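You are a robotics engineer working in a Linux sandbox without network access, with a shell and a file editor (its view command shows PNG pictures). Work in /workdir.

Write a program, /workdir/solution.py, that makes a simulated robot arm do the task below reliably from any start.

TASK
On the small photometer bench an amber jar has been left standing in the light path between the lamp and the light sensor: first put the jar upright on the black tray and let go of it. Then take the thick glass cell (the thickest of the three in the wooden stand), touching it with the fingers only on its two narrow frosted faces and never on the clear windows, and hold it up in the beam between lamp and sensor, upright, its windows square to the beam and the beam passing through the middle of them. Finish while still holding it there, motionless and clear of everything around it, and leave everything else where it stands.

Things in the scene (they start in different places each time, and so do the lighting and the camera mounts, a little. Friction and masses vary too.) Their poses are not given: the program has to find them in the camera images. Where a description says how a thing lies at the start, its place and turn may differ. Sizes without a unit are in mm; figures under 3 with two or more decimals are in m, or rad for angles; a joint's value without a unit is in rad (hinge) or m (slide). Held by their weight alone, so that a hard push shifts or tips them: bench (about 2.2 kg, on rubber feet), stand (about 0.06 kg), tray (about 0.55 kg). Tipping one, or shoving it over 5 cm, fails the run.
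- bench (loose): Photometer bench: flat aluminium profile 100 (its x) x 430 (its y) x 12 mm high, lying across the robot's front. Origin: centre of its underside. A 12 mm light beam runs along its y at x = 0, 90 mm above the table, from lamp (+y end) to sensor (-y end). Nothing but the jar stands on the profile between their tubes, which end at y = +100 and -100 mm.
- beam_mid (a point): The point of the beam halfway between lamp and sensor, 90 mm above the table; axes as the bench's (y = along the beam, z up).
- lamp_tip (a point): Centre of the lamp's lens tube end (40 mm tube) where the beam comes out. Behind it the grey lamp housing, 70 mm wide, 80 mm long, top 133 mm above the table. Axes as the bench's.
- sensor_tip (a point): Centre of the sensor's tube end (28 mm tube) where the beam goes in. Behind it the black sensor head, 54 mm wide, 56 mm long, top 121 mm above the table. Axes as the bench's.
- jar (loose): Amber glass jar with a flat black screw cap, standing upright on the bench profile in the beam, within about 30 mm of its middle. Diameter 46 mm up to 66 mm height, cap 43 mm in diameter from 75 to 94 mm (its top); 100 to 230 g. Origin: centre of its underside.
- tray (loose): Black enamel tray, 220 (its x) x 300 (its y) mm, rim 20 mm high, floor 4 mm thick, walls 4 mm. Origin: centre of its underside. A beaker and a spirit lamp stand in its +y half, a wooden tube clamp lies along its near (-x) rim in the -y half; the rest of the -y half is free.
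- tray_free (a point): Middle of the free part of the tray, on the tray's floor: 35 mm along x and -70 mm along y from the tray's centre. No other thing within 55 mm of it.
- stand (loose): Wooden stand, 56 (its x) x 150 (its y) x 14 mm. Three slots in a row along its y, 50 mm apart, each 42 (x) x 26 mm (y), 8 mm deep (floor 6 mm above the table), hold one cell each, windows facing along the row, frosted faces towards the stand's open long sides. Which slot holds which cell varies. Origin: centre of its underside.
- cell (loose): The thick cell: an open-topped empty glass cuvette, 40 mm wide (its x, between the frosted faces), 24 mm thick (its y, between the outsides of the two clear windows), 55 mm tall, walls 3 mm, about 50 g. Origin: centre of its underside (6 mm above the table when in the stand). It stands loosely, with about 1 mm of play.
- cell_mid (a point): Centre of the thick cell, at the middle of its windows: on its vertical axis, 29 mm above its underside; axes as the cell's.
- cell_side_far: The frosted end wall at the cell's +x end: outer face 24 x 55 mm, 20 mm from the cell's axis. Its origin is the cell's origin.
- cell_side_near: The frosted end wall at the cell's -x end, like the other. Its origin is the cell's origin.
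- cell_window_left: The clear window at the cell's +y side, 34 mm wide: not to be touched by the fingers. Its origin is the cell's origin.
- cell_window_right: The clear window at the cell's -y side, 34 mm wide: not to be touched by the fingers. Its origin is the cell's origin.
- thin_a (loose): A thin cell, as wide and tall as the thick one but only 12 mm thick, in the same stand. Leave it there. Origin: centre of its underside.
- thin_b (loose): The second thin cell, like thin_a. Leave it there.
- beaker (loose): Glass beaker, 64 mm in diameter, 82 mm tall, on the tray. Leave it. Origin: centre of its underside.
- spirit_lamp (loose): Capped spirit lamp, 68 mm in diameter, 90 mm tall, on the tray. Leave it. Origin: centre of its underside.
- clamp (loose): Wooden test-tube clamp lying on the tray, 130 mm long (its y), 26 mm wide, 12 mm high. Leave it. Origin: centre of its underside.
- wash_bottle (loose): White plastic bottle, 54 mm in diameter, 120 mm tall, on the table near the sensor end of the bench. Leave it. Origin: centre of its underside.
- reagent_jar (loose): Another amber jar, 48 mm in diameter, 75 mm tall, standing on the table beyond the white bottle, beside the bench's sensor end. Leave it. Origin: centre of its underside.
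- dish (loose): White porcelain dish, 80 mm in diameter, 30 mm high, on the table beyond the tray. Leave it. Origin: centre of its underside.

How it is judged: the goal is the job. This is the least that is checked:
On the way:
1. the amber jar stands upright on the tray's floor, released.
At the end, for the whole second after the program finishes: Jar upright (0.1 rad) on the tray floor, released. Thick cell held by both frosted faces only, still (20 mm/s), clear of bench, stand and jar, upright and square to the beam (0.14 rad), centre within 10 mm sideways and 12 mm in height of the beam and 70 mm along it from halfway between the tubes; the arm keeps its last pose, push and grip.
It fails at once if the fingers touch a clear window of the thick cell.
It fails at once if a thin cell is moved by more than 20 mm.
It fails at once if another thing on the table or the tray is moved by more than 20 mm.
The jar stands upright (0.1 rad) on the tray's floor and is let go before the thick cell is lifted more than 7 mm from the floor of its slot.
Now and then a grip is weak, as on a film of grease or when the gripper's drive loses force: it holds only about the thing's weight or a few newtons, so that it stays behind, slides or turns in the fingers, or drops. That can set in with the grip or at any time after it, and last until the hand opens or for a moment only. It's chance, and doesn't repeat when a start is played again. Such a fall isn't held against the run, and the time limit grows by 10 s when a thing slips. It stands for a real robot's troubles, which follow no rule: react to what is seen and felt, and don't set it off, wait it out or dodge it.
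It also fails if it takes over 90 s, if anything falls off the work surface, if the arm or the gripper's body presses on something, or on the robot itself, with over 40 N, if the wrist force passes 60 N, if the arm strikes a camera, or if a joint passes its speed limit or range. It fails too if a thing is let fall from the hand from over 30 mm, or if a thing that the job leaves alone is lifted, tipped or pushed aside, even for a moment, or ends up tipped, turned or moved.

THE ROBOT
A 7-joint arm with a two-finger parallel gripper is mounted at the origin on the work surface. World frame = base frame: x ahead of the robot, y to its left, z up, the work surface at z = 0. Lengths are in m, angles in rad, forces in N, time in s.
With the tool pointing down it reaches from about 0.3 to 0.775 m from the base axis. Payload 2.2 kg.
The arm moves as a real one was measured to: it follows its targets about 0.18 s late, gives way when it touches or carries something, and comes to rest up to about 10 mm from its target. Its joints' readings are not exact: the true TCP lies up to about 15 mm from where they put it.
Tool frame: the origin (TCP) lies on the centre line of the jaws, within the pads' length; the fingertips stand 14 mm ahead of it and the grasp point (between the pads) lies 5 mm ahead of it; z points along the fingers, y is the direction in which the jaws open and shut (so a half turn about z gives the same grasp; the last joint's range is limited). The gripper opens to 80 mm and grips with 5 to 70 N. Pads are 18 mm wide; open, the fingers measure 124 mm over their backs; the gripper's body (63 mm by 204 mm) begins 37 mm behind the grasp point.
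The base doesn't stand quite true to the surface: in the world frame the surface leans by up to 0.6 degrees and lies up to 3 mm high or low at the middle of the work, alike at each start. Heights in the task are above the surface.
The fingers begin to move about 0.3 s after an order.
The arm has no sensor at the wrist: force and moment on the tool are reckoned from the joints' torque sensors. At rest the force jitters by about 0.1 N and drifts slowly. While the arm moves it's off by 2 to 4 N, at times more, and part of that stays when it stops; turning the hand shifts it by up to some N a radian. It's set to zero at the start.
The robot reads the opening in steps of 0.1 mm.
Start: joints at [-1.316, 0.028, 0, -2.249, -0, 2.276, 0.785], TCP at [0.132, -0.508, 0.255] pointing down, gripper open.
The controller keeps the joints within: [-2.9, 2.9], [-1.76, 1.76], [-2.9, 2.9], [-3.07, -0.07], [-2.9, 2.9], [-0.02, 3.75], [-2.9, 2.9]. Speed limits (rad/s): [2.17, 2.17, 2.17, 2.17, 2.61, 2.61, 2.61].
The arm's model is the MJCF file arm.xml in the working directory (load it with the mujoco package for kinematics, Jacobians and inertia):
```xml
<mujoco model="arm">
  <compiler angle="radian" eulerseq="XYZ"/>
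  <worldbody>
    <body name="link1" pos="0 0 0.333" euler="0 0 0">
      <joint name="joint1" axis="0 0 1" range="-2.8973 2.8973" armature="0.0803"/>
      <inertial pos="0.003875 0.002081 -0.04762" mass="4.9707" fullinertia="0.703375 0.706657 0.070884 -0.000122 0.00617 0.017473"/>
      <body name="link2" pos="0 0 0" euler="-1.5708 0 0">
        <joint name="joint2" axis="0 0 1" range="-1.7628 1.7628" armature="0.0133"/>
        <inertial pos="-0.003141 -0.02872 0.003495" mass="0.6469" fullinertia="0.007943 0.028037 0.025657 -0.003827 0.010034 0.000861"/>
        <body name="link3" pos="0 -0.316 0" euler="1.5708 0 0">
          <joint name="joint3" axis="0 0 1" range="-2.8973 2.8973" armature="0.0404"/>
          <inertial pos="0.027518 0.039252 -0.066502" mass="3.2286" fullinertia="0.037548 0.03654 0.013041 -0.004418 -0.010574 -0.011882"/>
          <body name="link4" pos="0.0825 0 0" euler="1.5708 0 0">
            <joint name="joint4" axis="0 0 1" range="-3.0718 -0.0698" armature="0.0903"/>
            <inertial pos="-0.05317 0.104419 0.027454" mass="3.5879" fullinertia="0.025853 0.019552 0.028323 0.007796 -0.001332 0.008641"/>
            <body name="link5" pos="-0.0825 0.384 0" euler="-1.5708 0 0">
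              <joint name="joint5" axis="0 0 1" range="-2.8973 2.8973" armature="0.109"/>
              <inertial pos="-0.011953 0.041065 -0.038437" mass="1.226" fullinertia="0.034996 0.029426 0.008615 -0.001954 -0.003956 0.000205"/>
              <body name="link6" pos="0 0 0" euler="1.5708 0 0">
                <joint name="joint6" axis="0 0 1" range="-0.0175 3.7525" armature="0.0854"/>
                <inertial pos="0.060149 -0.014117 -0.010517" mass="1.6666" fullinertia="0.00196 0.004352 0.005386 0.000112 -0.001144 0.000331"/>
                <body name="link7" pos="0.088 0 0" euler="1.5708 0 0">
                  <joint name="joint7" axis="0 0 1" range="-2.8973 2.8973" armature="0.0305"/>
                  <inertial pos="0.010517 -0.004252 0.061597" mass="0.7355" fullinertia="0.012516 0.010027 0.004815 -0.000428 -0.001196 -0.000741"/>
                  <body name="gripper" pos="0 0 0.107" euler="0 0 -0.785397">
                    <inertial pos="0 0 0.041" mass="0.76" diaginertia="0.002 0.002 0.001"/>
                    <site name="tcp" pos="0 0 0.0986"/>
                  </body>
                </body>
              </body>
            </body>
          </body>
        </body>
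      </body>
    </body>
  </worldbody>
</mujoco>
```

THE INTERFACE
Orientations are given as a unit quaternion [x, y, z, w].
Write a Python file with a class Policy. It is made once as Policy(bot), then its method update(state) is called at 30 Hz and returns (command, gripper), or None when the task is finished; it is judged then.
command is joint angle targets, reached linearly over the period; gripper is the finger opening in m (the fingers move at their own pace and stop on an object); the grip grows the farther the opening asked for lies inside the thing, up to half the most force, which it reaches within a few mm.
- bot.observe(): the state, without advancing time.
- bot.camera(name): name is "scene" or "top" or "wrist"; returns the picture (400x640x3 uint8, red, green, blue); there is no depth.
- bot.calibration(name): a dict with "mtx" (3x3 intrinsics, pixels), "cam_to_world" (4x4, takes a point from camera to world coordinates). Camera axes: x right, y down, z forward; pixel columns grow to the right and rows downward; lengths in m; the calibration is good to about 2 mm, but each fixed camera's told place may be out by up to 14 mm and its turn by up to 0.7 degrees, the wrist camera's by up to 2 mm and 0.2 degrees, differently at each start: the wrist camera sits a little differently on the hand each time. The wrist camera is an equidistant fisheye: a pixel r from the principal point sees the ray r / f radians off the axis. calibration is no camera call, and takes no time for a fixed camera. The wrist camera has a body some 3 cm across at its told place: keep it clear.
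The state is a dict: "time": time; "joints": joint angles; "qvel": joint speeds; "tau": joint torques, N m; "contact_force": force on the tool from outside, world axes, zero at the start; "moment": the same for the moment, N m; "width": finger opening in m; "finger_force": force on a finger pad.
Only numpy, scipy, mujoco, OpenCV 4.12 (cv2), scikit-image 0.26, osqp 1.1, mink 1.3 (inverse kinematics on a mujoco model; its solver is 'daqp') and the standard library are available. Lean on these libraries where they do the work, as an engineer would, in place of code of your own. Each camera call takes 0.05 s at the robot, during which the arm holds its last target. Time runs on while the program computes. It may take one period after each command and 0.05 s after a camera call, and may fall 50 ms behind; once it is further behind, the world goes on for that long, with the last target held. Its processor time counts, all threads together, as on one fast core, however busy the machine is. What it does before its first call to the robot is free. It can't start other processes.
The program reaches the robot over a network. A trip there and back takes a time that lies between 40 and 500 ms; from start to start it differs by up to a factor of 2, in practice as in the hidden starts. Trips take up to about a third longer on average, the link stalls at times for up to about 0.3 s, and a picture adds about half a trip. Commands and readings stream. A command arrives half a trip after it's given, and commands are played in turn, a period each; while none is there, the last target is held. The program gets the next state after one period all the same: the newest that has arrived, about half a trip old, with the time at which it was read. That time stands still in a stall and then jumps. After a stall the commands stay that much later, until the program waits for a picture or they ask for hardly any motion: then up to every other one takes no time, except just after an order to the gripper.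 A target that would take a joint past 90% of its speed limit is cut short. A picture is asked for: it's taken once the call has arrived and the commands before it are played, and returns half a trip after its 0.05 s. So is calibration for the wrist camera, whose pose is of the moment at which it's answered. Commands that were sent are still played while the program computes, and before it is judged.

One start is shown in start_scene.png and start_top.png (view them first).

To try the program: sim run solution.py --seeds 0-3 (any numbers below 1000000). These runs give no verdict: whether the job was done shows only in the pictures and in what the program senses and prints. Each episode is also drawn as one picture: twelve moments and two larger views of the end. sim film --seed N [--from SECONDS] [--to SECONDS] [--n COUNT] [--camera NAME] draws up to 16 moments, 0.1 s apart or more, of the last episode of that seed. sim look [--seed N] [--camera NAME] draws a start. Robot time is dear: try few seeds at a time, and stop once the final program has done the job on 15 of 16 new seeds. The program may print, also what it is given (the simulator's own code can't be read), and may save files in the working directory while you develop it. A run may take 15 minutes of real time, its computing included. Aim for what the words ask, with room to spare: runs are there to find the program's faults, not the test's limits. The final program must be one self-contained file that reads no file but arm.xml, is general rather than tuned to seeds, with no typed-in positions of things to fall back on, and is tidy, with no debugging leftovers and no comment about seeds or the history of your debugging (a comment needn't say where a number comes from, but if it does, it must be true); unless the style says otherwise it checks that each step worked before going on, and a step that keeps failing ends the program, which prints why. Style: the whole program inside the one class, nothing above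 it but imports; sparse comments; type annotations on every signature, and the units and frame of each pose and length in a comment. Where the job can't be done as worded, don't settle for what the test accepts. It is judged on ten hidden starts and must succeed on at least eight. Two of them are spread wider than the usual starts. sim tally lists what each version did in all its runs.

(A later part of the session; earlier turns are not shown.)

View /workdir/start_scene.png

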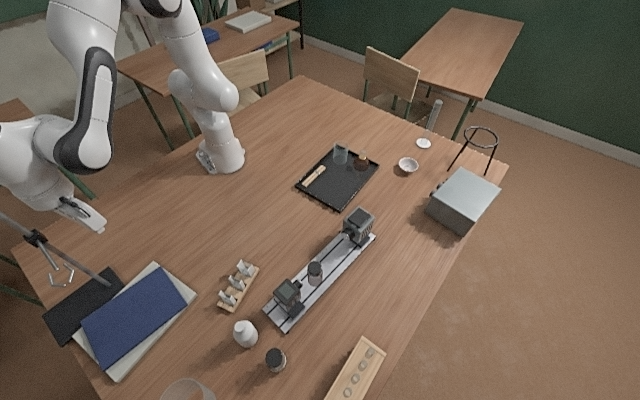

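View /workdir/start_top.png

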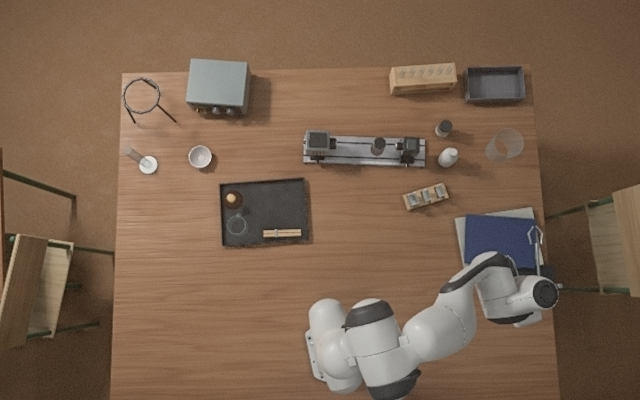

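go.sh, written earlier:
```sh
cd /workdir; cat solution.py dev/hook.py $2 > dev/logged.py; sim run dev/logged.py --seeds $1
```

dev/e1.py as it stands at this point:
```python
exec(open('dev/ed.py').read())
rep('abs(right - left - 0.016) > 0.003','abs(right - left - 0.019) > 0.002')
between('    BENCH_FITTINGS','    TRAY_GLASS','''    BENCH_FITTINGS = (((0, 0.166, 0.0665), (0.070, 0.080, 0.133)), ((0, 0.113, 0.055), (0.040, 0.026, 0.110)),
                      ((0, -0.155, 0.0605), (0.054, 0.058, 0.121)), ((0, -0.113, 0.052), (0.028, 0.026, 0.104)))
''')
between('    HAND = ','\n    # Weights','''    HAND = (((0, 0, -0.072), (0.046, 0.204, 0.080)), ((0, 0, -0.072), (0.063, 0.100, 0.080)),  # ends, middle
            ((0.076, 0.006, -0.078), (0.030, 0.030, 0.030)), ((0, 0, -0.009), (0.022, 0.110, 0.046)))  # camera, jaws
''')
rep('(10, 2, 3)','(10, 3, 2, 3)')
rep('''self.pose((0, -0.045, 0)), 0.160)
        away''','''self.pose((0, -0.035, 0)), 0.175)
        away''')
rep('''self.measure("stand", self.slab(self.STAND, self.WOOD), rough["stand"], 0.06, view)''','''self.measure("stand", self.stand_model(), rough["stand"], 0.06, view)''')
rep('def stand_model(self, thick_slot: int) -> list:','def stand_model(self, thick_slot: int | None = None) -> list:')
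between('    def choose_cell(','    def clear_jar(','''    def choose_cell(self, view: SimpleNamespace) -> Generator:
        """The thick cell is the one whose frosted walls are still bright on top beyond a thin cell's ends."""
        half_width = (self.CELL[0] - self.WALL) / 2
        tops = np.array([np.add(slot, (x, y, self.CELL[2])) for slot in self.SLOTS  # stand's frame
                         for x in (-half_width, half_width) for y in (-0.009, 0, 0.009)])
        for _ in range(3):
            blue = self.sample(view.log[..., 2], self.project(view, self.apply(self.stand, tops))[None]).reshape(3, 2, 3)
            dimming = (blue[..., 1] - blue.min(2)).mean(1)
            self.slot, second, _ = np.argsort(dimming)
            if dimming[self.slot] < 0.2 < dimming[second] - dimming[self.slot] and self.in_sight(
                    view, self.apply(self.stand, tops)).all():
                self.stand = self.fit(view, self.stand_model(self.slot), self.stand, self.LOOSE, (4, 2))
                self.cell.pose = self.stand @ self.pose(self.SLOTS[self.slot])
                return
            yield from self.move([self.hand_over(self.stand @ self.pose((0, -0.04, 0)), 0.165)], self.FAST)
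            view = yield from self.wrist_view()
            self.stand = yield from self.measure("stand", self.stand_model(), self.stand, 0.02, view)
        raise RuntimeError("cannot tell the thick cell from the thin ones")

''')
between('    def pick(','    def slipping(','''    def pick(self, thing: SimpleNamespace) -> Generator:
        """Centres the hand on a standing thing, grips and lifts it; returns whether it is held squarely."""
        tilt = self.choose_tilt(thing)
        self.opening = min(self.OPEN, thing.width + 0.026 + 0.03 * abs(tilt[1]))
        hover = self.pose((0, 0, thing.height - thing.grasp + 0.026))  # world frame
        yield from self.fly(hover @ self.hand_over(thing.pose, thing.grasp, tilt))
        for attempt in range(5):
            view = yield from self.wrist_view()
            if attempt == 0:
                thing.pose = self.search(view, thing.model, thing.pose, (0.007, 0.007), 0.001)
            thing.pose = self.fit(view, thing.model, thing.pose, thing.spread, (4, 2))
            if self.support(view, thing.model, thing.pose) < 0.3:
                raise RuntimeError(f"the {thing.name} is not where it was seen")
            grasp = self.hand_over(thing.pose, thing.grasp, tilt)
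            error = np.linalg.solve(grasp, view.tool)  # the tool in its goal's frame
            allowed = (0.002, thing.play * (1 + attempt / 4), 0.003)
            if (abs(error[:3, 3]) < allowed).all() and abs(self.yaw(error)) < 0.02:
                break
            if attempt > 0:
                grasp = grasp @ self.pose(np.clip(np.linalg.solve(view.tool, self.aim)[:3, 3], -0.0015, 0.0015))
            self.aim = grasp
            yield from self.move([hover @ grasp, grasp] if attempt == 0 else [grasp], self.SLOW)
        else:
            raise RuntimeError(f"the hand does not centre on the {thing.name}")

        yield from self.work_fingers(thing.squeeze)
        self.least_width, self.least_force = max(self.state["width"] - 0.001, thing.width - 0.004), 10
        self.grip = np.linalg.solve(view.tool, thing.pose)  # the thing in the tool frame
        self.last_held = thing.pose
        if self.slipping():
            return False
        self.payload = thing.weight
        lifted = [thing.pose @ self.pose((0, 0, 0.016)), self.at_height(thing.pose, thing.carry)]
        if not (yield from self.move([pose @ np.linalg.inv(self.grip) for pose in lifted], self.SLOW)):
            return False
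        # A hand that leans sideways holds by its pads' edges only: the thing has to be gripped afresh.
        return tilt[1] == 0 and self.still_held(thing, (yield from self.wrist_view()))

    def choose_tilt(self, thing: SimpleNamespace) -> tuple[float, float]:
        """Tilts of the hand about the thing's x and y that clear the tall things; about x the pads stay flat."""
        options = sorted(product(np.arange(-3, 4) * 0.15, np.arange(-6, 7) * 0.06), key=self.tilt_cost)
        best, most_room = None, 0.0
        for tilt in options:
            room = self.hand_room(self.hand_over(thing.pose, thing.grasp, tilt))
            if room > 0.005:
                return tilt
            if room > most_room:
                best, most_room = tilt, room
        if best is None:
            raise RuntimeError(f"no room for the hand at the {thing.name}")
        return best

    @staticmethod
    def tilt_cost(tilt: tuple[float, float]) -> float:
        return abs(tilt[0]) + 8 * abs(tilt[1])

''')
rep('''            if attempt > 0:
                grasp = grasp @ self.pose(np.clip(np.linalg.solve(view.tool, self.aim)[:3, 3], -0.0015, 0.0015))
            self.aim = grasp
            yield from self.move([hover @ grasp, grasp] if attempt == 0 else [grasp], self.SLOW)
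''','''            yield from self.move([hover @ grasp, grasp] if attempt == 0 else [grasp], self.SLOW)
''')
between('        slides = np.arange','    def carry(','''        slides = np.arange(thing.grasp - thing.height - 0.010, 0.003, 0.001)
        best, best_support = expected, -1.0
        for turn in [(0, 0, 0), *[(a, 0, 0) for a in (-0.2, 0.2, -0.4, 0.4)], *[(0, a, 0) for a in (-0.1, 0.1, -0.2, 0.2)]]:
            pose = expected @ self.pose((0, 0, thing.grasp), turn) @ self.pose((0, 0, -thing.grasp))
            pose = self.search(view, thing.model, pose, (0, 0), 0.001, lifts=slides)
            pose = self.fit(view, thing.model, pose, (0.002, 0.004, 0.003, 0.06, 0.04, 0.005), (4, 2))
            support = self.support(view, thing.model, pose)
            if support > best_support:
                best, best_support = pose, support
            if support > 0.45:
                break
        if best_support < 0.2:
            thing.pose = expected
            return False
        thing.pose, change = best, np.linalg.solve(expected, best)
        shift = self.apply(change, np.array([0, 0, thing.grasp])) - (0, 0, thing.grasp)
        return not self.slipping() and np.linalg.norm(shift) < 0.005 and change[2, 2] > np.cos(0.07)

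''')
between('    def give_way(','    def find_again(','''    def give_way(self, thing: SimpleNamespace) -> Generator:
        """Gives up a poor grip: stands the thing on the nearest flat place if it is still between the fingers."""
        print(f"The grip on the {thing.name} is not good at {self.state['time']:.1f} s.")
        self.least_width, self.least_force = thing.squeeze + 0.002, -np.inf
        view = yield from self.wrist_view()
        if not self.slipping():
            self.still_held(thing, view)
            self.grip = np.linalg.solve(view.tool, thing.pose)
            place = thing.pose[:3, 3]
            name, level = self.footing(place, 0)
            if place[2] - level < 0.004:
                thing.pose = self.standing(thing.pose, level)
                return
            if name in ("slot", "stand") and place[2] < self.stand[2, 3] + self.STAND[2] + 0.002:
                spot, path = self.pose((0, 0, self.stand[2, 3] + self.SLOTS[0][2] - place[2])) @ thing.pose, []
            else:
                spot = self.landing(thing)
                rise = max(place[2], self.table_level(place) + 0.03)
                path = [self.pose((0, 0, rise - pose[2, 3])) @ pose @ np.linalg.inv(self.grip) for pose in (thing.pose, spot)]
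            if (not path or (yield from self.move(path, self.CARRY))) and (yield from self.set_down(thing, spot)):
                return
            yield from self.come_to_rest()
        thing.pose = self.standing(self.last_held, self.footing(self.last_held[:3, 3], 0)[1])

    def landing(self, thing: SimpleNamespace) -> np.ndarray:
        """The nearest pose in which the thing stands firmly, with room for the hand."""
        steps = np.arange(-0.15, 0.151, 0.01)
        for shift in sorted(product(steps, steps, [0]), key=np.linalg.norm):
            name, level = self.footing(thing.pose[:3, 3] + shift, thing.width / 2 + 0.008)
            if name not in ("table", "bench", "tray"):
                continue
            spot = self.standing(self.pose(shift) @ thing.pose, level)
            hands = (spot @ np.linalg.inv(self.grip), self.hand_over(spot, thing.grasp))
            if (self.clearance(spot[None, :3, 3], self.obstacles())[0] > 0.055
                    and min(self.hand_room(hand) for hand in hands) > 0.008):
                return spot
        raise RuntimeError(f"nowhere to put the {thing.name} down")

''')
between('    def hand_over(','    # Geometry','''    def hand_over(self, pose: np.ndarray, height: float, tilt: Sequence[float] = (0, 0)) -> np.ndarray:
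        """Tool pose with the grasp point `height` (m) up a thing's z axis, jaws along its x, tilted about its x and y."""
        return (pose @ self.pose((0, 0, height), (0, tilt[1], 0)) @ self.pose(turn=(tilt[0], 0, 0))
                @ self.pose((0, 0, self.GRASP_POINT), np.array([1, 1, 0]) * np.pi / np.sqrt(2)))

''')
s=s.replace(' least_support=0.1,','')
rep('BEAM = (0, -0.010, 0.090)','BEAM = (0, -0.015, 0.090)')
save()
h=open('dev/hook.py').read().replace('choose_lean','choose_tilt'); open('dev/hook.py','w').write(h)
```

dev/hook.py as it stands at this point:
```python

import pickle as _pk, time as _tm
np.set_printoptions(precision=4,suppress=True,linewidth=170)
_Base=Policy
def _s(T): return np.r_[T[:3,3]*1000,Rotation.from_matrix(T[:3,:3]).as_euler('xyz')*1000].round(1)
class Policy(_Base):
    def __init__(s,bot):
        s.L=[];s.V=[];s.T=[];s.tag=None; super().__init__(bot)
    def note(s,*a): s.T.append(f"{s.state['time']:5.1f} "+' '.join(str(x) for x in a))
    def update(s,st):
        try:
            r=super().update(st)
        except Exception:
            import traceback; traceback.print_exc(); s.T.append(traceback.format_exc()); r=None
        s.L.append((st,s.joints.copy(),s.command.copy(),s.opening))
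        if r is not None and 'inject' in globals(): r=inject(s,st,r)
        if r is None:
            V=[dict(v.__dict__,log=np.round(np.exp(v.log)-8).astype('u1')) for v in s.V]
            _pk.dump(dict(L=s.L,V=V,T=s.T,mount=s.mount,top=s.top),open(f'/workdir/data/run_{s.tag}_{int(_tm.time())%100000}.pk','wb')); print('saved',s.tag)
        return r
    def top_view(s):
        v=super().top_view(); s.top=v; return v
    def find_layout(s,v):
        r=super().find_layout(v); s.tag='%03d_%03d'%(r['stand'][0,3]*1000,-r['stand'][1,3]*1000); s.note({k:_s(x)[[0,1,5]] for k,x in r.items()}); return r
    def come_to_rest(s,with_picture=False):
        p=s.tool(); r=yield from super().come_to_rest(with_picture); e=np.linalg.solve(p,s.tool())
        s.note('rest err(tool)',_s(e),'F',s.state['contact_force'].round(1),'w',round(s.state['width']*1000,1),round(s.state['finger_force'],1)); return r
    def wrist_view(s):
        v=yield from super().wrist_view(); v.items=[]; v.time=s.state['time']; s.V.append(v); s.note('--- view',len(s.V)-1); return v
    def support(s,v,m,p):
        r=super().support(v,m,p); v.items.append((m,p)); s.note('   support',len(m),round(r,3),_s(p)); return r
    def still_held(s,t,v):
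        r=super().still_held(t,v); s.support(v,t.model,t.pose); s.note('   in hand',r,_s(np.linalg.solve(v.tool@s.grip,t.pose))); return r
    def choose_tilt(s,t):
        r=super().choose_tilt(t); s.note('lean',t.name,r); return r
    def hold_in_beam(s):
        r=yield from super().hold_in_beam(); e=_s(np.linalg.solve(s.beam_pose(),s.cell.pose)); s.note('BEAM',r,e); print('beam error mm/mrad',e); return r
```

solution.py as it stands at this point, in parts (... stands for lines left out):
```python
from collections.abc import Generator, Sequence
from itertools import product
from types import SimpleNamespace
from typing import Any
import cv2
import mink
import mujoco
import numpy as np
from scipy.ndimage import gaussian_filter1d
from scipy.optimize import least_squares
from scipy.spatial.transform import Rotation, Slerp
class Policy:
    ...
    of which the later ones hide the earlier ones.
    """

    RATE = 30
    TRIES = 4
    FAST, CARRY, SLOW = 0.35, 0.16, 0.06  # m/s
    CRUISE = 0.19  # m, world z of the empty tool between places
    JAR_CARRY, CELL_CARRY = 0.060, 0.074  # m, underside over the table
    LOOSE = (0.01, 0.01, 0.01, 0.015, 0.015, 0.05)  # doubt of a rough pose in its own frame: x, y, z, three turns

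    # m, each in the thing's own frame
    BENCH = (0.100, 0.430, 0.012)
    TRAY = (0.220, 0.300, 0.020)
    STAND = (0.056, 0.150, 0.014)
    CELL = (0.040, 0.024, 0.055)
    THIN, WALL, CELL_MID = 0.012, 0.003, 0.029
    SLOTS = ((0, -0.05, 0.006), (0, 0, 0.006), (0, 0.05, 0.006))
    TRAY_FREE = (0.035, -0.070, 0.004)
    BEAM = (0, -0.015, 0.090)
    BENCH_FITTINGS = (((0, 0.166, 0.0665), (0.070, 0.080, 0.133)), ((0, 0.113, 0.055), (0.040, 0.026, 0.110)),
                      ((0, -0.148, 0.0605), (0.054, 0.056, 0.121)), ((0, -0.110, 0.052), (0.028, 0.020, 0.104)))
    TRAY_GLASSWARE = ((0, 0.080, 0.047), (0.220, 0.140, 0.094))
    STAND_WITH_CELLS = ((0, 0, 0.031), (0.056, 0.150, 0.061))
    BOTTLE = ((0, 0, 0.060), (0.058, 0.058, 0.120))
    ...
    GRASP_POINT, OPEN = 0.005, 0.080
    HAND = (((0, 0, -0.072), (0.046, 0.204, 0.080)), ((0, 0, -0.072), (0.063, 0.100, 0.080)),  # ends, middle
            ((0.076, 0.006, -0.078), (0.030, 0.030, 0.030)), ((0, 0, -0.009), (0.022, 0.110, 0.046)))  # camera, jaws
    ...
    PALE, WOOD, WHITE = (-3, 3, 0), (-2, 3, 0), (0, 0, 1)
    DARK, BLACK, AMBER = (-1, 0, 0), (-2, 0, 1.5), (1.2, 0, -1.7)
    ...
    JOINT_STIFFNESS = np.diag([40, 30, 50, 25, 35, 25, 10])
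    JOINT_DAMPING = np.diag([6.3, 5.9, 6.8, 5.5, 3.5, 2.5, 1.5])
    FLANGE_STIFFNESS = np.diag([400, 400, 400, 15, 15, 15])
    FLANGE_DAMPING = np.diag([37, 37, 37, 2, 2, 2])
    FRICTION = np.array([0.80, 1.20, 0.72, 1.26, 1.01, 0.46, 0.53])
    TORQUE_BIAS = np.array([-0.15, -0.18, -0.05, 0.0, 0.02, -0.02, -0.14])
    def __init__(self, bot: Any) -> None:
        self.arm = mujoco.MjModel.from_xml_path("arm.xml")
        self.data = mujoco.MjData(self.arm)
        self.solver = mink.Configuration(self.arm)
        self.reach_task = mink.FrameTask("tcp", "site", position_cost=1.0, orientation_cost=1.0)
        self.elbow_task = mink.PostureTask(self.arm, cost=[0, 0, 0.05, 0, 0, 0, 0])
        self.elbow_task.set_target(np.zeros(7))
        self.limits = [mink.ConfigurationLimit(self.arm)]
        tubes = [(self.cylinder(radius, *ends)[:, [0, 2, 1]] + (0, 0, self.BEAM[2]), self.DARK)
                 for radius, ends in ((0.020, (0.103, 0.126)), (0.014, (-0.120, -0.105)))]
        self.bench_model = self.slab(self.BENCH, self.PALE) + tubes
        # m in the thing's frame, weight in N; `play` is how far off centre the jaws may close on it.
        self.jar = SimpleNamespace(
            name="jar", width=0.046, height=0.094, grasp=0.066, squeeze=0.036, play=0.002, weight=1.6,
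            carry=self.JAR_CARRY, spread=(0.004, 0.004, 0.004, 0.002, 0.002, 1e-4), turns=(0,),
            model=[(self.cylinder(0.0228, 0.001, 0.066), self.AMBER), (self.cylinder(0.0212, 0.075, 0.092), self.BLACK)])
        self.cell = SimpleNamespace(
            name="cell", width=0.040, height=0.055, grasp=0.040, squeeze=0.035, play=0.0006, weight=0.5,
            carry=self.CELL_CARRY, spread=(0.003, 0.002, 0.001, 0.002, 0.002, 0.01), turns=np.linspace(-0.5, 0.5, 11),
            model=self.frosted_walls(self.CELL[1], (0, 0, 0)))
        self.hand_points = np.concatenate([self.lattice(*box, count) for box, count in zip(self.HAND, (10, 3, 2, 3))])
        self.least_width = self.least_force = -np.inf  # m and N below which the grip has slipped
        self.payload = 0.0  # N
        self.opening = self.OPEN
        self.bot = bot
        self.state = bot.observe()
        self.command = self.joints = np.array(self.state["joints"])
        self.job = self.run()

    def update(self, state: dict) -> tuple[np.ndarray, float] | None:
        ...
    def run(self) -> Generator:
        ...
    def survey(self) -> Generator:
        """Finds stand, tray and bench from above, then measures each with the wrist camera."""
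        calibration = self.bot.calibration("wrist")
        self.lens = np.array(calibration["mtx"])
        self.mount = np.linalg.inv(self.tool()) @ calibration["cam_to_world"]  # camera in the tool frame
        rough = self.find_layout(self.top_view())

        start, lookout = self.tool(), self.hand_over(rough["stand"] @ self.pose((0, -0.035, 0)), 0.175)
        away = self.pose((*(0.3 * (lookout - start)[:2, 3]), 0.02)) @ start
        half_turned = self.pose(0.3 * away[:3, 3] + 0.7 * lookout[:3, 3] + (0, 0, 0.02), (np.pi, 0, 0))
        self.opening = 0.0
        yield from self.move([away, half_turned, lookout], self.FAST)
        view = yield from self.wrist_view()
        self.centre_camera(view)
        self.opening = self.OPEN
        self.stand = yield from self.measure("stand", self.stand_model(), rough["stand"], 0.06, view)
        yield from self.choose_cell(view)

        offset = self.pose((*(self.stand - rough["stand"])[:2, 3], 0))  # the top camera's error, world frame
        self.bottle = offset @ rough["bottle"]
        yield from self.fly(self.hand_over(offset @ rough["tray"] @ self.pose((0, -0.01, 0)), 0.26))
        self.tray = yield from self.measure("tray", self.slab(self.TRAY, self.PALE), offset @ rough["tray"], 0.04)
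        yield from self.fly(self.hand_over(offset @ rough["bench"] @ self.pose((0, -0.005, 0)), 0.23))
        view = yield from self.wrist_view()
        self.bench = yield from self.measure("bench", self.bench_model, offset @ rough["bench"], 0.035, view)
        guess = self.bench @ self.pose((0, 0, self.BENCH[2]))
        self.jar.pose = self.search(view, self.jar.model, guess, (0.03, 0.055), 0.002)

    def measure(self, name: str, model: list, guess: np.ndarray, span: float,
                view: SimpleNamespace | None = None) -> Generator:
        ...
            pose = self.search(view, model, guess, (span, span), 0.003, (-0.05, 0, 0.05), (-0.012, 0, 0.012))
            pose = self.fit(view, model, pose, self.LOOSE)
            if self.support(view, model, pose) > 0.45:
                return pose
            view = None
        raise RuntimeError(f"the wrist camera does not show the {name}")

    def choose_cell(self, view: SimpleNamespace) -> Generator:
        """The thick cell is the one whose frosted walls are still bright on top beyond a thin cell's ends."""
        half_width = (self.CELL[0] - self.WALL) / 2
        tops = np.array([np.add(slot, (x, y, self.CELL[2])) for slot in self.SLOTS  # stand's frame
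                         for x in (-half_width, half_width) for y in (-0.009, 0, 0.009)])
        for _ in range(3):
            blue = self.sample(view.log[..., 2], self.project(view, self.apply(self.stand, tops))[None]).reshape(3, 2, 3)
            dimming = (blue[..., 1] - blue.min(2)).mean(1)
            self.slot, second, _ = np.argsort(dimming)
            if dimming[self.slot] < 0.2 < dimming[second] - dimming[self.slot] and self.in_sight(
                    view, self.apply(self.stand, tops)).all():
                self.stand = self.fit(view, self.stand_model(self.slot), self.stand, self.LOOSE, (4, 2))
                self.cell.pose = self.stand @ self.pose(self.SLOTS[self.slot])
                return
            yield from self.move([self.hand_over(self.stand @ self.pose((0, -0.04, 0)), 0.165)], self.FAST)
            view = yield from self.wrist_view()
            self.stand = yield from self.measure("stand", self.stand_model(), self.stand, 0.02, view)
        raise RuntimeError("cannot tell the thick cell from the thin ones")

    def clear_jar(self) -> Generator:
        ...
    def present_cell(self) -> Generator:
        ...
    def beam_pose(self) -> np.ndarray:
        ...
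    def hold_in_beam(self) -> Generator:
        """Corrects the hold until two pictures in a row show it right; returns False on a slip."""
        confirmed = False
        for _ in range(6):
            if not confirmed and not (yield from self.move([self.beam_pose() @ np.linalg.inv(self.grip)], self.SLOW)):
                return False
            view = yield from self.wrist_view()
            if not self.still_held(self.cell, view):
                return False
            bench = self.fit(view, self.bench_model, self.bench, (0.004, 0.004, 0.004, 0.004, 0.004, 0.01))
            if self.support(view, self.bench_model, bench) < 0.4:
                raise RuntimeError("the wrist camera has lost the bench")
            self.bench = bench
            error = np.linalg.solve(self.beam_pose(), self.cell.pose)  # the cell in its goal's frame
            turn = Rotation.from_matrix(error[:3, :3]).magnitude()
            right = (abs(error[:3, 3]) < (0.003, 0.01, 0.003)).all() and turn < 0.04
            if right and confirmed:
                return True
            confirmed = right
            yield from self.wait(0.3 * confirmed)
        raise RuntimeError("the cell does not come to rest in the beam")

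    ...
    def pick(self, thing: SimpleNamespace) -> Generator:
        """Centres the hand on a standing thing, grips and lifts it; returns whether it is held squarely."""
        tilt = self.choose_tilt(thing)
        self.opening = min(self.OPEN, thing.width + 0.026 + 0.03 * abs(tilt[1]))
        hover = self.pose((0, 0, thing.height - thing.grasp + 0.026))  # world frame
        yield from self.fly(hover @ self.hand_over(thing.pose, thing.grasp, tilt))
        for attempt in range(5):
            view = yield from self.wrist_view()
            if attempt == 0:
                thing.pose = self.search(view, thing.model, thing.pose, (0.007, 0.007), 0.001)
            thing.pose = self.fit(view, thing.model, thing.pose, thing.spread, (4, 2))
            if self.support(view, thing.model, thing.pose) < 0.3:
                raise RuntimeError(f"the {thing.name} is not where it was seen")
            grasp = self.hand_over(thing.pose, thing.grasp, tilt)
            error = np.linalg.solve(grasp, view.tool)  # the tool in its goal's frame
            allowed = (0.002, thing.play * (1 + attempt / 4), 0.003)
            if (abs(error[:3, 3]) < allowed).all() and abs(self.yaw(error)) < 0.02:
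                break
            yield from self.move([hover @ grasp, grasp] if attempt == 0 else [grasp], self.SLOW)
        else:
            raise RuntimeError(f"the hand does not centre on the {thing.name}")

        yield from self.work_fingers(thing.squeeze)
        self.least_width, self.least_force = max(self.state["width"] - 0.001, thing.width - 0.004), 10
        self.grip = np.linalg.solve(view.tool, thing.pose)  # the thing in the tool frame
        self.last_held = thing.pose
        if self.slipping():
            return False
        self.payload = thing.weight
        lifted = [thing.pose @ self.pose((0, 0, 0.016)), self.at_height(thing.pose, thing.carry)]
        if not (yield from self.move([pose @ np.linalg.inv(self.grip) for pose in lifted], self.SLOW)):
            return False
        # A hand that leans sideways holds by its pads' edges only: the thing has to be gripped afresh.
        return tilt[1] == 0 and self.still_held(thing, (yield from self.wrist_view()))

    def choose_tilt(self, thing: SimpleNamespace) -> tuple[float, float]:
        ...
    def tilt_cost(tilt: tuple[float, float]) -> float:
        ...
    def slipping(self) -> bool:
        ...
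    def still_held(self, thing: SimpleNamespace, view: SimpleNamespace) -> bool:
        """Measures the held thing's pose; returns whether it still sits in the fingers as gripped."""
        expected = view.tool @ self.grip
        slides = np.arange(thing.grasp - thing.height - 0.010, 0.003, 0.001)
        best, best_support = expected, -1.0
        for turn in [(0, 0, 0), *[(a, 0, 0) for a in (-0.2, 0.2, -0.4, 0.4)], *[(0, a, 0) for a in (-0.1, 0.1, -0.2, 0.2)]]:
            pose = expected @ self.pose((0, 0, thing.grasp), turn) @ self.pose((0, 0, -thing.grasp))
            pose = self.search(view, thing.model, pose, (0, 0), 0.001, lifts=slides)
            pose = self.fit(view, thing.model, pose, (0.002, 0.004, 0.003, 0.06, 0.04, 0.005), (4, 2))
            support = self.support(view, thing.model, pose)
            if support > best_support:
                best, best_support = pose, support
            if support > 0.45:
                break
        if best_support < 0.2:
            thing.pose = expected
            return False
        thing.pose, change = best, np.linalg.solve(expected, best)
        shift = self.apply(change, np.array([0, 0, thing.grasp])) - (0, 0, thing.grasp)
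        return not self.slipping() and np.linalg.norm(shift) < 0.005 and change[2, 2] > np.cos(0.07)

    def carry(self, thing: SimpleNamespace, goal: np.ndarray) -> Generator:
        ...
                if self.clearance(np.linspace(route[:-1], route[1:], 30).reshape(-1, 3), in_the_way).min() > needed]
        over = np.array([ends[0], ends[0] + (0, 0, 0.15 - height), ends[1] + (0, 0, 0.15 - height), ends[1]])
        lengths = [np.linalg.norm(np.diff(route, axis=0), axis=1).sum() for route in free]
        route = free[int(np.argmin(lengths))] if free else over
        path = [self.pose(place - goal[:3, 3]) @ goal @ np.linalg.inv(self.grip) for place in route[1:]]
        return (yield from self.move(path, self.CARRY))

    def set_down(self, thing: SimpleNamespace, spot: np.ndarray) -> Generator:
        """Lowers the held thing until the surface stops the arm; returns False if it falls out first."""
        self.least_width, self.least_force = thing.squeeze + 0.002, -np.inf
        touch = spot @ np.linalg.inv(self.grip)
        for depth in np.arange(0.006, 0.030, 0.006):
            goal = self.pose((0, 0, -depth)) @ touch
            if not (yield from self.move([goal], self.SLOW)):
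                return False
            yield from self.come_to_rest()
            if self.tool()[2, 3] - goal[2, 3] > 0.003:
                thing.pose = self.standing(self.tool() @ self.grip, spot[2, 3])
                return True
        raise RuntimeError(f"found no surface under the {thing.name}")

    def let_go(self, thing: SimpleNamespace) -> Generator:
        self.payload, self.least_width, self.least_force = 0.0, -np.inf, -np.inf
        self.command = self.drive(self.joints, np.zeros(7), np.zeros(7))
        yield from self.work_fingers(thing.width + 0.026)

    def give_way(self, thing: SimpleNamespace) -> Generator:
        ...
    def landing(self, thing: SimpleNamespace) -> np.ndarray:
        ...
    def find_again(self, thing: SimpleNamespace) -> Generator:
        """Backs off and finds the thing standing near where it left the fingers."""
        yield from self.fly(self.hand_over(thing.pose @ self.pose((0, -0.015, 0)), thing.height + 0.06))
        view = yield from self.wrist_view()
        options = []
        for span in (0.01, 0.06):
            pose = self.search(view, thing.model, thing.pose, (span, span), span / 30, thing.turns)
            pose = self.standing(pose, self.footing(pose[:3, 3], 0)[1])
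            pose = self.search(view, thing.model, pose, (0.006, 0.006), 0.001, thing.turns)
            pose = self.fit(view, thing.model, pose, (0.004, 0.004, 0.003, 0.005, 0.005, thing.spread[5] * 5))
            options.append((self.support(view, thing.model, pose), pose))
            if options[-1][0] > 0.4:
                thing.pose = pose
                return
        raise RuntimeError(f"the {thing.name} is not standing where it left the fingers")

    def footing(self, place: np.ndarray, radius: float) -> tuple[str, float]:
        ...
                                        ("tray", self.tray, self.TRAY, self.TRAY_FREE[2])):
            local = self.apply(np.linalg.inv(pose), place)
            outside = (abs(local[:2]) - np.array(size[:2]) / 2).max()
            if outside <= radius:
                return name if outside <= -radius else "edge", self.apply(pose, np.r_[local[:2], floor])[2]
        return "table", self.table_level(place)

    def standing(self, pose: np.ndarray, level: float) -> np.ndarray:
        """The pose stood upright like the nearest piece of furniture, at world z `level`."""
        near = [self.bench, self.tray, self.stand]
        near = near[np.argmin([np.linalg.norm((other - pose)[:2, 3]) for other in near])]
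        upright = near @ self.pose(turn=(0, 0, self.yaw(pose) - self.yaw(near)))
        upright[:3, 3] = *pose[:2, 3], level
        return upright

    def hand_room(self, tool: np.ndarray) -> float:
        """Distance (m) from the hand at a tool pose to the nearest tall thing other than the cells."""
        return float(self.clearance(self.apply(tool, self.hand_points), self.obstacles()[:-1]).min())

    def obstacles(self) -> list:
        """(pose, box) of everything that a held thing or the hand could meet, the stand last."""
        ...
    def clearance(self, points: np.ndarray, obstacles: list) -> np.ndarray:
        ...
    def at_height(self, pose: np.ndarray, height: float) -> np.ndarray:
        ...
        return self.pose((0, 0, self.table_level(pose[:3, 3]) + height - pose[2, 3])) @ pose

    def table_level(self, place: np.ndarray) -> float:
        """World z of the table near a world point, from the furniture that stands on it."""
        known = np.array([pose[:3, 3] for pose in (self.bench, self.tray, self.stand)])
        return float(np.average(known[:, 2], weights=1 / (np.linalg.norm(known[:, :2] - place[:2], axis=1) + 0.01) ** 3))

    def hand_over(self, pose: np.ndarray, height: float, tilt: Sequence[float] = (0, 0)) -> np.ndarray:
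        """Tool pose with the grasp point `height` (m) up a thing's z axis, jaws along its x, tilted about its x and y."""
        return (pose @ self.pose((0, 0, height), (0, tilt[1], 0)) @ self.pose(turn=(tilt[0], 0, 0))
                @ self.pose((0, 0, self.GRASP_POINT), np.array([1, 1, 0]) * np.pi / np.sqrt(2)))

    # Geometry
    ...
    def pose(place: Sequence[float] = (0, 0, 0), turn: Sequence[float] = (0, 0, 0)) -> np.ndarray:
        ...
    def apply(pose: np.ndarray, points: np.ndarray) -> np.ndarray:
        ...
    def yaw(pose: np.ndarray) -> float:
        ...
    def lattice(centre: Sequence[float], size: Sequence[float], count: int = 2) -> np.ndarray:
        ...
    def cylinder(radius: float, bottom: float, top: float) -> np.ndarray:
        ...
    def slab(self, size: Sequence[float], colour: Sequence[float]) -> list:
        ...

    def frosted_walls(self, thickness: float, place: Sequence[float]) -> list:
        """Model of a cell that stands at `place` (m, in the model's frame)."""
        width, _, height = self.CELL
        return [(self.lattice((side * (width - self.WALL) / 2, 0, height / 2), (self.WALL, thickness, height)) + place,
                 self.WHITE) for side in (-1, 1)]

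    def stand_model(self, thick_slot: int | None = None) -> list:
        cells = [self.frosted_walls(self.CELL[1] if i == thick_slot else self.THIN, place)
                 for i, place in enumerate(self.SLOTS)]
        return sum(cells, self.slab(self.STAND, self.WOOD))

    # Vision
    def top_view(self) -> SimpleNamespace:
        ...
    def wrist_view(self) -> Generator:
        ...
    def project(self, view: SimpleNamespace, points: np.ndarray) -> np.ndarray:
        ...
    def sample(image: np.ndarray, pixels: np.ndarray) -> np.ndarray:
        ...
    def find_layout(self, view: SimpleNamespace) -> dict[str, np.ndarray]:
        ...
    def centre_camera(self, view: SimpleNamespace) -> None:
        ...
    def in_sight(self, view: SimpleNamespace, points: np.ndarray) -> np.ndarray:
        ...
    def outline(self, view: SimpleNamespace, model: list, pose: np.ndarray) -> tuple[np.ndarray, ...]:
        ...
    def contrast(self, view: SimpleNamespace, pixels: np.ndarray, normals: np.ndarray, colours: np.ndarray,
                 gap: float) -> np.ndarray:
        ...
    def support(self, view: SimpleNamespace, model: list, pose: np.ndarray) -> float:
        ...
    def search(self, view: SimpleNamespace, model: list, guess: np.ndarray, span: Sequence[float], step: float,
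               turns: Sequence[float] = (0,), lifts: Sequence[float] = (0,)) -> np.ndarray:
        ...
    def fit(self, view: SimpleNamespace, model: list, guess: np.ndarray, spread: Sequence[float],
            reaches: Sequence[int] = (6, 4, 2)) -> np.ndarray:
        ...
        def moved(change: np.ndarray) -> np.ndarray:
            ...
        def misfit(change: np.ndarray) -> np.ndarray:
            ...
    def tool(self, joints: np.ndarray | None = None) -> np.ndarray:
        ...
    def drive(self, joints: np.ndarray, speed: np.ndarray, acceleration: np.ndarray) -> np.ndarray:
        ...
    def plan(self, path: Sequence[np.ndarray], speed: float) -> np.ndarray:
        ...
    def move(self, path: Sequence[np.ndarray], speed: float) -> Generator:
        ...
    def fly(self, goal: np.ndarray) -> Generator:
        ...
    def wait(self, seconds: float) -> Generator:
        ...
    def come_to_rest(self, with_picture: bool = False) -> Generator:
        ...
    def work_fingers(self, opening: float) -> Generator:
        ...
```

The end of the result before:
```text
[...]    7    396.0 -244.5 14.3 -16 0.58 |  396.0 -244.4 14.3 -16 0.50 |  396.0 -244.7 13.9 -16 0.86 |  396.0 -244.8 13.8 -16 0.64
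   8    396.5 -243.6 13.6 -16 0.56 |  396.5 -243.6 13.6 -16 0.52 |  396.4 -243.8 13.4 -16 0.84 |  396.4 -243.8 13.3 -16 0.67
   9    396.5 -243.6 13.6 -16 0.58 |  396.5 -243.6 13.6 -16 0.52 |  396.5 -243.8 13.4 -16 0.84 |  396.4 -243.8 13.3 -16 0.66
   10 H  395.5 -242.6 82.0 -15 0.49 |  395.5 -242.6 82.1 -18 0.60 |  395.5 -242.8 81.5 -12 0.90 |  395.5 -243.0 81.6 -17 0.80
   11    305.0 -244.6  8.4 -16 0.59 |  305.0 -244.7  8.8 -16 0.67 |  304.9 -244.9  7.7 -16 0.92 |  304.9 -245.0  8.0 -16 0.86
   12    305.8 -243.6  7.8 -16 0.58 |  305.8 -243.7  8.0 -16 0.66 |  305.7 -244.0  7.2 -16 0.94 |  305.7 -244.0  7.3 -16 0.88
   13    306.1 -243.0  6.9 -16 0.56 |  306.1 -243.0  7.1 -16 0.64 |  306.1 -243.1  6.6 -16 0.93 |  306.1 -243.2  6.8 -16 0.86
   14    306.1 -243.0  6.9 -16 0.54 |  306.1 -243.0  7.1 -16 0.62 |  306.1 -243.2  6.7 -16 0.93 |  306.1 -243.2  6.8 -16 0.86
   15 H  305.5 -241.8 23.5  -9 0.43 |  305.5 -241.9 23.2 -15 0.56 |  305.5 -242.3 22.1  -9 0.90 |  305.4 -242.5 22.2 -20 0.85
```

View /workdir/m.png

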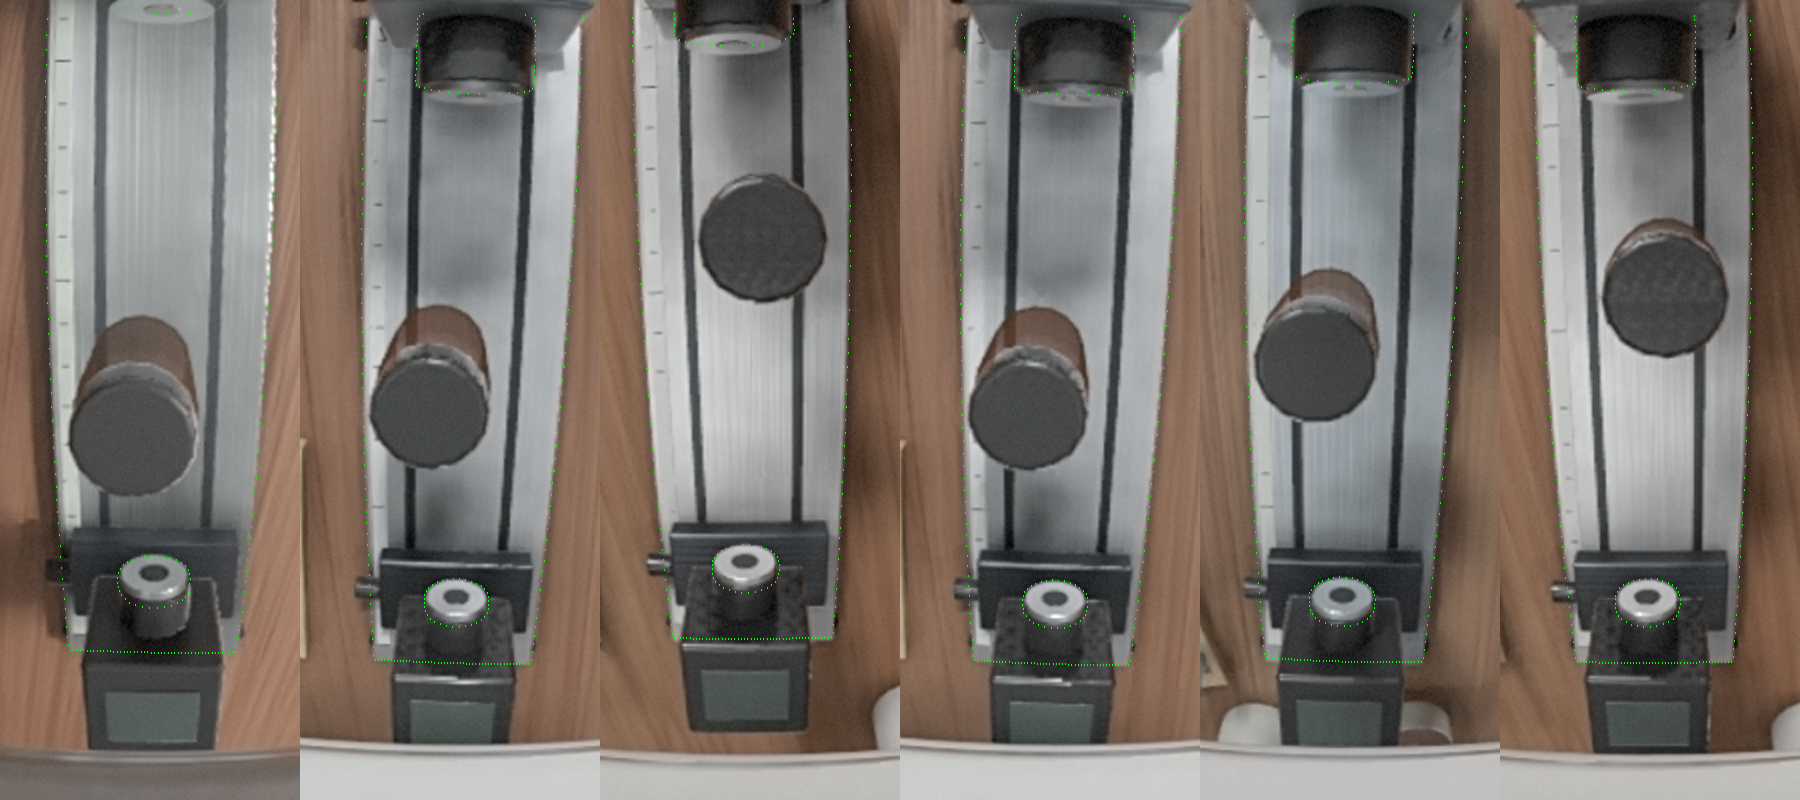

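```bash
cd /workdir; cat > dev/e3.py <<'E'
exec(open('dev/ed.py').read())
between('    LOOSE = ','\n    # m, each','''
    # Doubt of a pose in its own frame: x, y, z (m) and the turns about them (rad).
    LOOSE = (0.01, 0.01, 0.01, 0.015, 0.015, 0.05)
    UPRIGHT = (0.004, 0.004, 0.004, 1e-4, 1e-4, 0.03)
    IN_HAND = (0.002, 0.004, 0.003, 0.06, 0.04, 0.005)
''')
between('        tubes = [','        self.hand_points','''        self.tubes = [(self.cylinder(radius, *ends)[:, [0, 2, 1]] + (0, 0, self.BEAM[2]), colour) for radius, ends, colour
                      in ((0.020, (0.103, 0.126), self.DARK), (0.014, (-0.105, -0.100), self.WHITE))]
        self.profile = self.slab(self.BENCH, self.PALE)
        # Lengths in m, in the thing's frame; weight in N. The jaws may close on it `play` off centre, and are
        # sent to `squeeze`, which keeps them off the cell's windows should it slide out. `carry` is the height
        # of its underside over the table on the way, at which the fingers clear it should it fall.
        self.jar = SimpleNamespace(
            name="jar", width=0.046, height=0.094, grasp=0.066, squeeze=0.036, play=0.002, carry=0.060, weight=1.6,
            turns=(0,), spread=(*self.UPRIGHT[:5], 1e-4),
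            models=[[(self.cylinder(0.0228, 0.001, 0.066), self.AMBER), (self.cylinder(0.0212, 0.075, 0.092), self.BLACK)]])
        self.cell = SimpleNamespace(
            name="cell", width=0.040, height=0.055, grasp=0.040, squeeze=0.035, play=0.0007, carry=0.074, weight=0.5,
            turns=np.linspace(-0.6, 0.6, 13), spread=self.UPRIGHT,
            models=[self.wall_edges(), self.frosted_walls(self.CELL[1], (0, 0, 0))])
''')
rep("    JAR_CARRY, CELL_CARRY = 0.060, 0.074  # m, underside over the table\n","")
rep('self.pose((0, -0.035, 0)), 0.175)','self.pose((0, -0.045, 0)), 0.175)')
between('        self.stand = yield from self.measure("stand", self.stand_model(), rough','    def choose_cell(','''        self.stand = self.measure("stand", view, self.stand_model(), rough["stand"], 0.06)
        stand_view = yield from self.choose_cell(view)

        offset = self.pose((*(self.stand - rough["stand"])[:2, 3], 0))  # the top camera's error, world frame
        self.bottle = offset @ rough["bottle"]
        yield from self.fly(self.hand_over(offset @ rough["tray"] @ self.pose((0, -0.01, 0)), 0.26))
        view = yield from self.wrist_view()
        self.tray = self.measure("tray", view, self.slab(self.TRAY, self.PALE), offset @ rough["tray"], 0.04)
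        self.stand = self.fit(stand_view, self.stand_model(self.slot), self.standing(self.stand), self.UPRIGHT, (4, 2))
        self.cell.pose = self.stand @ self.pose(self.SLOTS[self.slot])

        guess = self.standing(offset @ rough["bench"])
        yield from self.fly(self.hand_over(guess, 0.23))
        view = yield from self.wrist_view()
        bench = self.search(view, self.profile, guess, (0.04, 0), 0.002, np.linspace(-0.08, 0.08, 9), (-0.012, 0, 0.012))
        bench = self.fit(view, self.profile, bench, (0.01, 1e-4, 0.01, 1e-4, 1e-4, 0.05))
        bench = self.search(view, self.tubes, bench, (0, 0.04), 0.001)
        self.bench = self.fit(view, self.profile + self.tubes, bench, self.UPRIGHT, (4, 2))
        if self.support(view, self.profile, self.bench) < 0.4 or self.support(view, self.tubes, self.bench) < 0.25:
            raise RuntimeError("the wrist camera does not show the bench")
        guess = self.bench @ self.pose((0, 0, self.BENCH[2]))
        self.jar.pose = self.search(view, self.jar.models[0], guess, (0.035, 0.05), 0.002)

    def measure(self, name: str, view: SimpleNamespace, model: list, guess: np.ndarray, span: float) -> np.ndarray:
        """Pose of a piece of furniture that stands within `span` (m) of `guess`."""
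        pose = self.search(view, model, guess, (span, span), 0.003, (-0.05, 0, 0.05), (-0.012, 0, 0.012))
        pose = self.fit(view, model, pose, self.LOOSE)
        if self.support(view, model, pose) < 0.4:
            raise RuntimeError(f"the wrist camera does not show the {name}")
        return pose

''')
rep('''        """The thick cell is the one whose frosted walls are still bright on top beyond a thin cell's ends."""''',
'''        """Finds the slot whose cell's walls are bright on top beyond a thin cell's ends; returns the view used."""''')
rep('''                self.stand = self.fit(view, self.stand_model(self.slot), self.stand, self.LOOSE, (4, 2))
                self.cell.pose = self.stand @ self.pose(self.SLOTS[self.slot])
                return
''','''                return view
''')
rep('''self.stand = yield from self.measure("stand", self.stand_model(), self.stand, 0.02, view)''','''guess = self.pose(self.stand[:3, 3], (0, 0, self.yaw(self.stand)))
            self.stand = self.measure("stand", view, self.stand_model(), guess, 0.02)''')
between('        confirmed = False','            error = np.linalg.solve(self.beam_pose()','''        confirmed, grip = False, self.grip
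        for _ in range(6):
            if not confirmed and not (yield from self.move([self.beam_pose() @ np.linalg.inv(grip)], self.SLOW)):
                return False
            view = yield from self.wrist_view()
            if not self.still_held(self.cell, view):
                return False
            grip = np.linalg.solve(view.tool, self.cell.pose)
            self.bench = self.fit(view, self.profile, self.bench, (0.004, 1e-4, 0.004, 1e-4, 1e-4, 0.01))
            if self.support(view, self.profile, self.bench) < 0.4:
                raise RuntimeError("the wrist camera has lost the bench")
''')
between('            if attempt == 0:\n                thing.pose','                raise RuntimeError(f"the {thing.name} is not where','''            support, thing.pose = self.locate(view, thing, thing.pose, thing.spread, span=0.007 * (attempt == 0))
            if support < 0.35:
''')
rep('thing.width - 0.004), 10','thing.width - 0.004), 20')
rep('''        # A hand that leans sideways holds by its pads' edges only: the thing has to be gripped afresh.
        return tilt[1] == 0 and''','''        # A hand that leans far sideways holds by its pads' edges only: the thing has to be gripped afresh.
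        return abs(tilt[1]) < 0.07 and''')
between('        best, best_support = expected, -1.0','        shift = self.apply(change','''        best_support, thing.pose = self.locate(view, thing, expected, self.IN_HAND)
        if best_support < 0.35:
            best_support, thing.pose = 0.35, expected
        for turn in [(0, 0, 0), *[(a, 0, 0) for a in (-0.2, 0.2, -0.4, 0.4)], *[(0, a, 0) for a in (-0.1, 0.1, -0.2, 0.2)]]:
            if best_support > 0.7:
                break
            guess = expected @ self.pose((0, 0, thing.grasp), turn) @ self.pose((0, 0, -thing.grasp))
            support, pose = self.locate(view, thing, guess, self.IN_HAND, lifts=slides)
            if support > best_support + 0.12:
                best_support, thing.pose = support, pose
        change = np.linalg.solve(expected, thing.pose)
''')
between('    def set_down(','    def let_go(','''    def set_down(self, thing: SimpleNamespace, spot: np.ndarray) -> Generator:
        """Lowers the held thing onto `spot`; returns False if it falls out first."""
        self.least_width, self.least_force = thing.squeeze + 0.002, -np.inf
        # The surface stops the soft arm, unless the grip is so weak that the thing slides up instead.
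        for depth in (0.005, 0.010):
            goal = self.pose((0, 0, -depth)) @ spot @ np.linalg.inv(self.grip)
            if not (yield from self.move([goal], self.SLOW)):
                return False
            yield from self.come_to_rest()
            if self.tool()[2, 3] - goal[2, 3] > 0.003:
                break
        thing.pose = self.standing(self.tool() @ self.grip, spot[2, 3])
        return True

''')
between('        options = []\n        for span','        raise RuntimeError(f"the {thing.name} is not standing','''        for span in (0.008, 0.06):
            for model in thing.models:
                pose = self.search(view, model, thing.pose, (span, span), max(0.001, span / 30), thing.turns)
                pose = self.standing(pose, self.footing(pose[:3, 3], 0)[1])
                support, pose = self.locate(view, thing, pose, thing.spread, span=0.006)
                if support > 0.45:
                    thing.pose = pose
                    return
''')
between('    def standing(','    def hand_room(','''    def standing(self, pose: np.ndarray, level: float | None = None) -> np.ndarray:
        """The pose stood upright on the table, whose slope the tray shows best, at world z `level` if given."""
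        upright = self.tray @ self.pose(turn=(0, 0, self.yaw(pose) - self.yaw(self.tray)))
        upright[:3, 3] = *pose[:2, 3], pose[2, 3] if level is None else level
        return upright

''')
between('        known = np.array([pose[:3, 3]','    def hand_over(','''        known = np.array([pose[:3, 3] for pose in (self.bench, self.tray, self.stand)])
        away = place[:2] - known[:, :2]
        return float(np.average(known[:, 2] + away @ self.tray[2, :2], weights=(np.linalg.norm(away, axis=1) + 0.01) ** -3))

''')
rep('''    def stand_model(''','''    def wall_edges(self) -> list:
        """Model of the thick cell's brightest faces: the tops and the +y ends of its frosted walls."""
        width, thickness, height = self.CELL
        return [(self.lattice((side * (width - self.WALL) / 2, *centre), (self.WALL, *size)), self.WHITE)
                for centre, size in (((thickness / 2, height / 2), (0, height)), ((0, height), (thickness, 0)))
                for side in (-1, 1)]

    def stand_model(''')
rep('''    # Motion
''','''    def locate(self, view: SimpleNamespace, thing: SimpleNamespace, guess: np.ndarray, spread: Sequence[float],
               span: float = 0.0, lifts: Sequence[float] = (0,)) -> tuple[float, np.ndarray]:
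        """Support and pose by whichever of the thing's models suits the light; span and lifts as in `search`."""
        best = (-np.inf, guess)
        for model in thing.models:
            pose = self.search(view, model, guess, (span, span), 0.001, lifts=lifts)
            pose = self.fit(view, model, pose, spread, (4, 3, 2))
            support = self.support(view, model, pose)
            if support > best[0]:
                best = (support, pose)
            if support > 0.7:
                break
        return best

    # Motion
''')
save()
h=open('dev/hook.py').read().replace("s.support(v,t.model,t.pose); ","").replace("r=super().support(v,m,p); v.items.append((m,p)); s.note('   support',len(m),round(r,3),_s(p)); return r",
"""r=super().support(v,m,p)
        if not s.quiet: v.items.append((m,p)); s.note('   support',len(m),round(r,3),_s(p))
        return r
    quiet=False
    def locate(s,v,t,*a,**k):
        s.quiet=True; r=super().locate(v,t,*a,**k); s.quiet=False; v.items.append((t.models[0],r[1])); s.note('   locate',t.name,round(r[0],3),_s(r[1])); return r""").replace("s.note('lean',t.name,r)","s.note('lean',t.name,np.array(r)); np.any(r) and print('tilt',t.name,np.array(r))")
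open('dev/hook.py','w').write(h)
E
python dev/e3.py;  sh dev/go.sh 2-7
```

```text
seed 2: ran (42.21 s, 1.0 s of it while the program computed)
  peaks (forces smoothed over 0.04 s; joint_speed as a share of its limit): {'wrist_N': 10.49, 'joint_speed': 0.45}
  printed:
    beam error mm/mrad [  0.4  -0.5   2.6 -11.6   4.4  -4. ]
    Done at 40.7 s: the jar is on the tray and the thick cell is in the beam.
    saved 480_299
seed 3: ran (50.61 s, 0.8 s of it while the program computed)
  peaks (forces smoothed over 0.04 s; joint_speed as a share of its limit): {'wrist_N': 8.02, 'joint_speed': 0.49}
  printed:
    The grip on the cell is not good at 32.4 s.
    beam error mm/mrad [ 0.3 -0.1  1.   4.6 -0.7 -1.5]
    Done at 49.1 s: the jar is on the tray and the thick cell is in the beam.
    saved 470_334
seed 4: ran (40.62 s, 0.99 s of it while the program computed)
  peaks (forces smoothed over 0.04 s; joint_speed as a share of its limit): {'wrist_N': 3.91, 'joint_speed': 0.46}
  printed:
    beam error mm/mrad [ 0.2  0.2  2.9 -6.  -6.2 -4.2]
    Done at 39.1 s: the jar is on the tray and the thick cell is in the beam.
    saved 380_219
seed 5: ran (38.14 s, 1.07 s of it while the program computed)
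  peaks (forces smoothed over 0.04 s; joint_speed as a share of its limit): {'wrist_N': 9.7, 'joint_speed': 0.48}
  printed:
    beam error mm/mrad [ 1.2 -0.2  0.7 14.   0.3 -3.8]
    Done at 36.7 s: the jar is on the tray and the thick cell is in the beam.
    saved 480_129
seed 6: ran (57.03 s, 1.25 s of it while the program computed)
  peaks (forces smoothed over 0.04 s; joint_speed as a share of its limit): {'wrist_N': 7.54, 'joint_speed': 0.49}
  printed:
    The grip on the jar is not good at 18.5 s.
    beam error mm/mrad [ 0.  -0.1  0.1 -3.9  1.8  1.6]
    Done at 55.5 s: the jar is on the tray and the thick cell is in the beam.
    saved 395_314
seed 7: ran (50.87 s, 0.94 s of it while the program computed)
  peaks (forces smoothed over 0.04 s; joint_speed as a share of its limit): {'wrist_N': 10.27, 'joint_speed': 0.48}
  printed:
    The grip on the jar is not good at 17.7 s.
    beam error mm/mrad [-0.1  0.1  1.2  5.3 -1.5 -0.9]
    Done at 49.4 s: the jar is on the tray and the thick cell is in the beam.
    saved 485_214
seed 2 drawn, picture: /workdir/pics/film_18_2.png
seed 3 drawn, picture: /workdir/pics/film_18_3.png
seed 4 drawn, picture: /workdir/pics/film_18_4.png
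seed 5 drawn, picture: /workdir/pics/film_18_5.png
seed 6 drawn, picture: /workdir/pics/film_18_6.png
seed 7 drawn, picture: /workdir/pics/film_18_7.png
6 run
```

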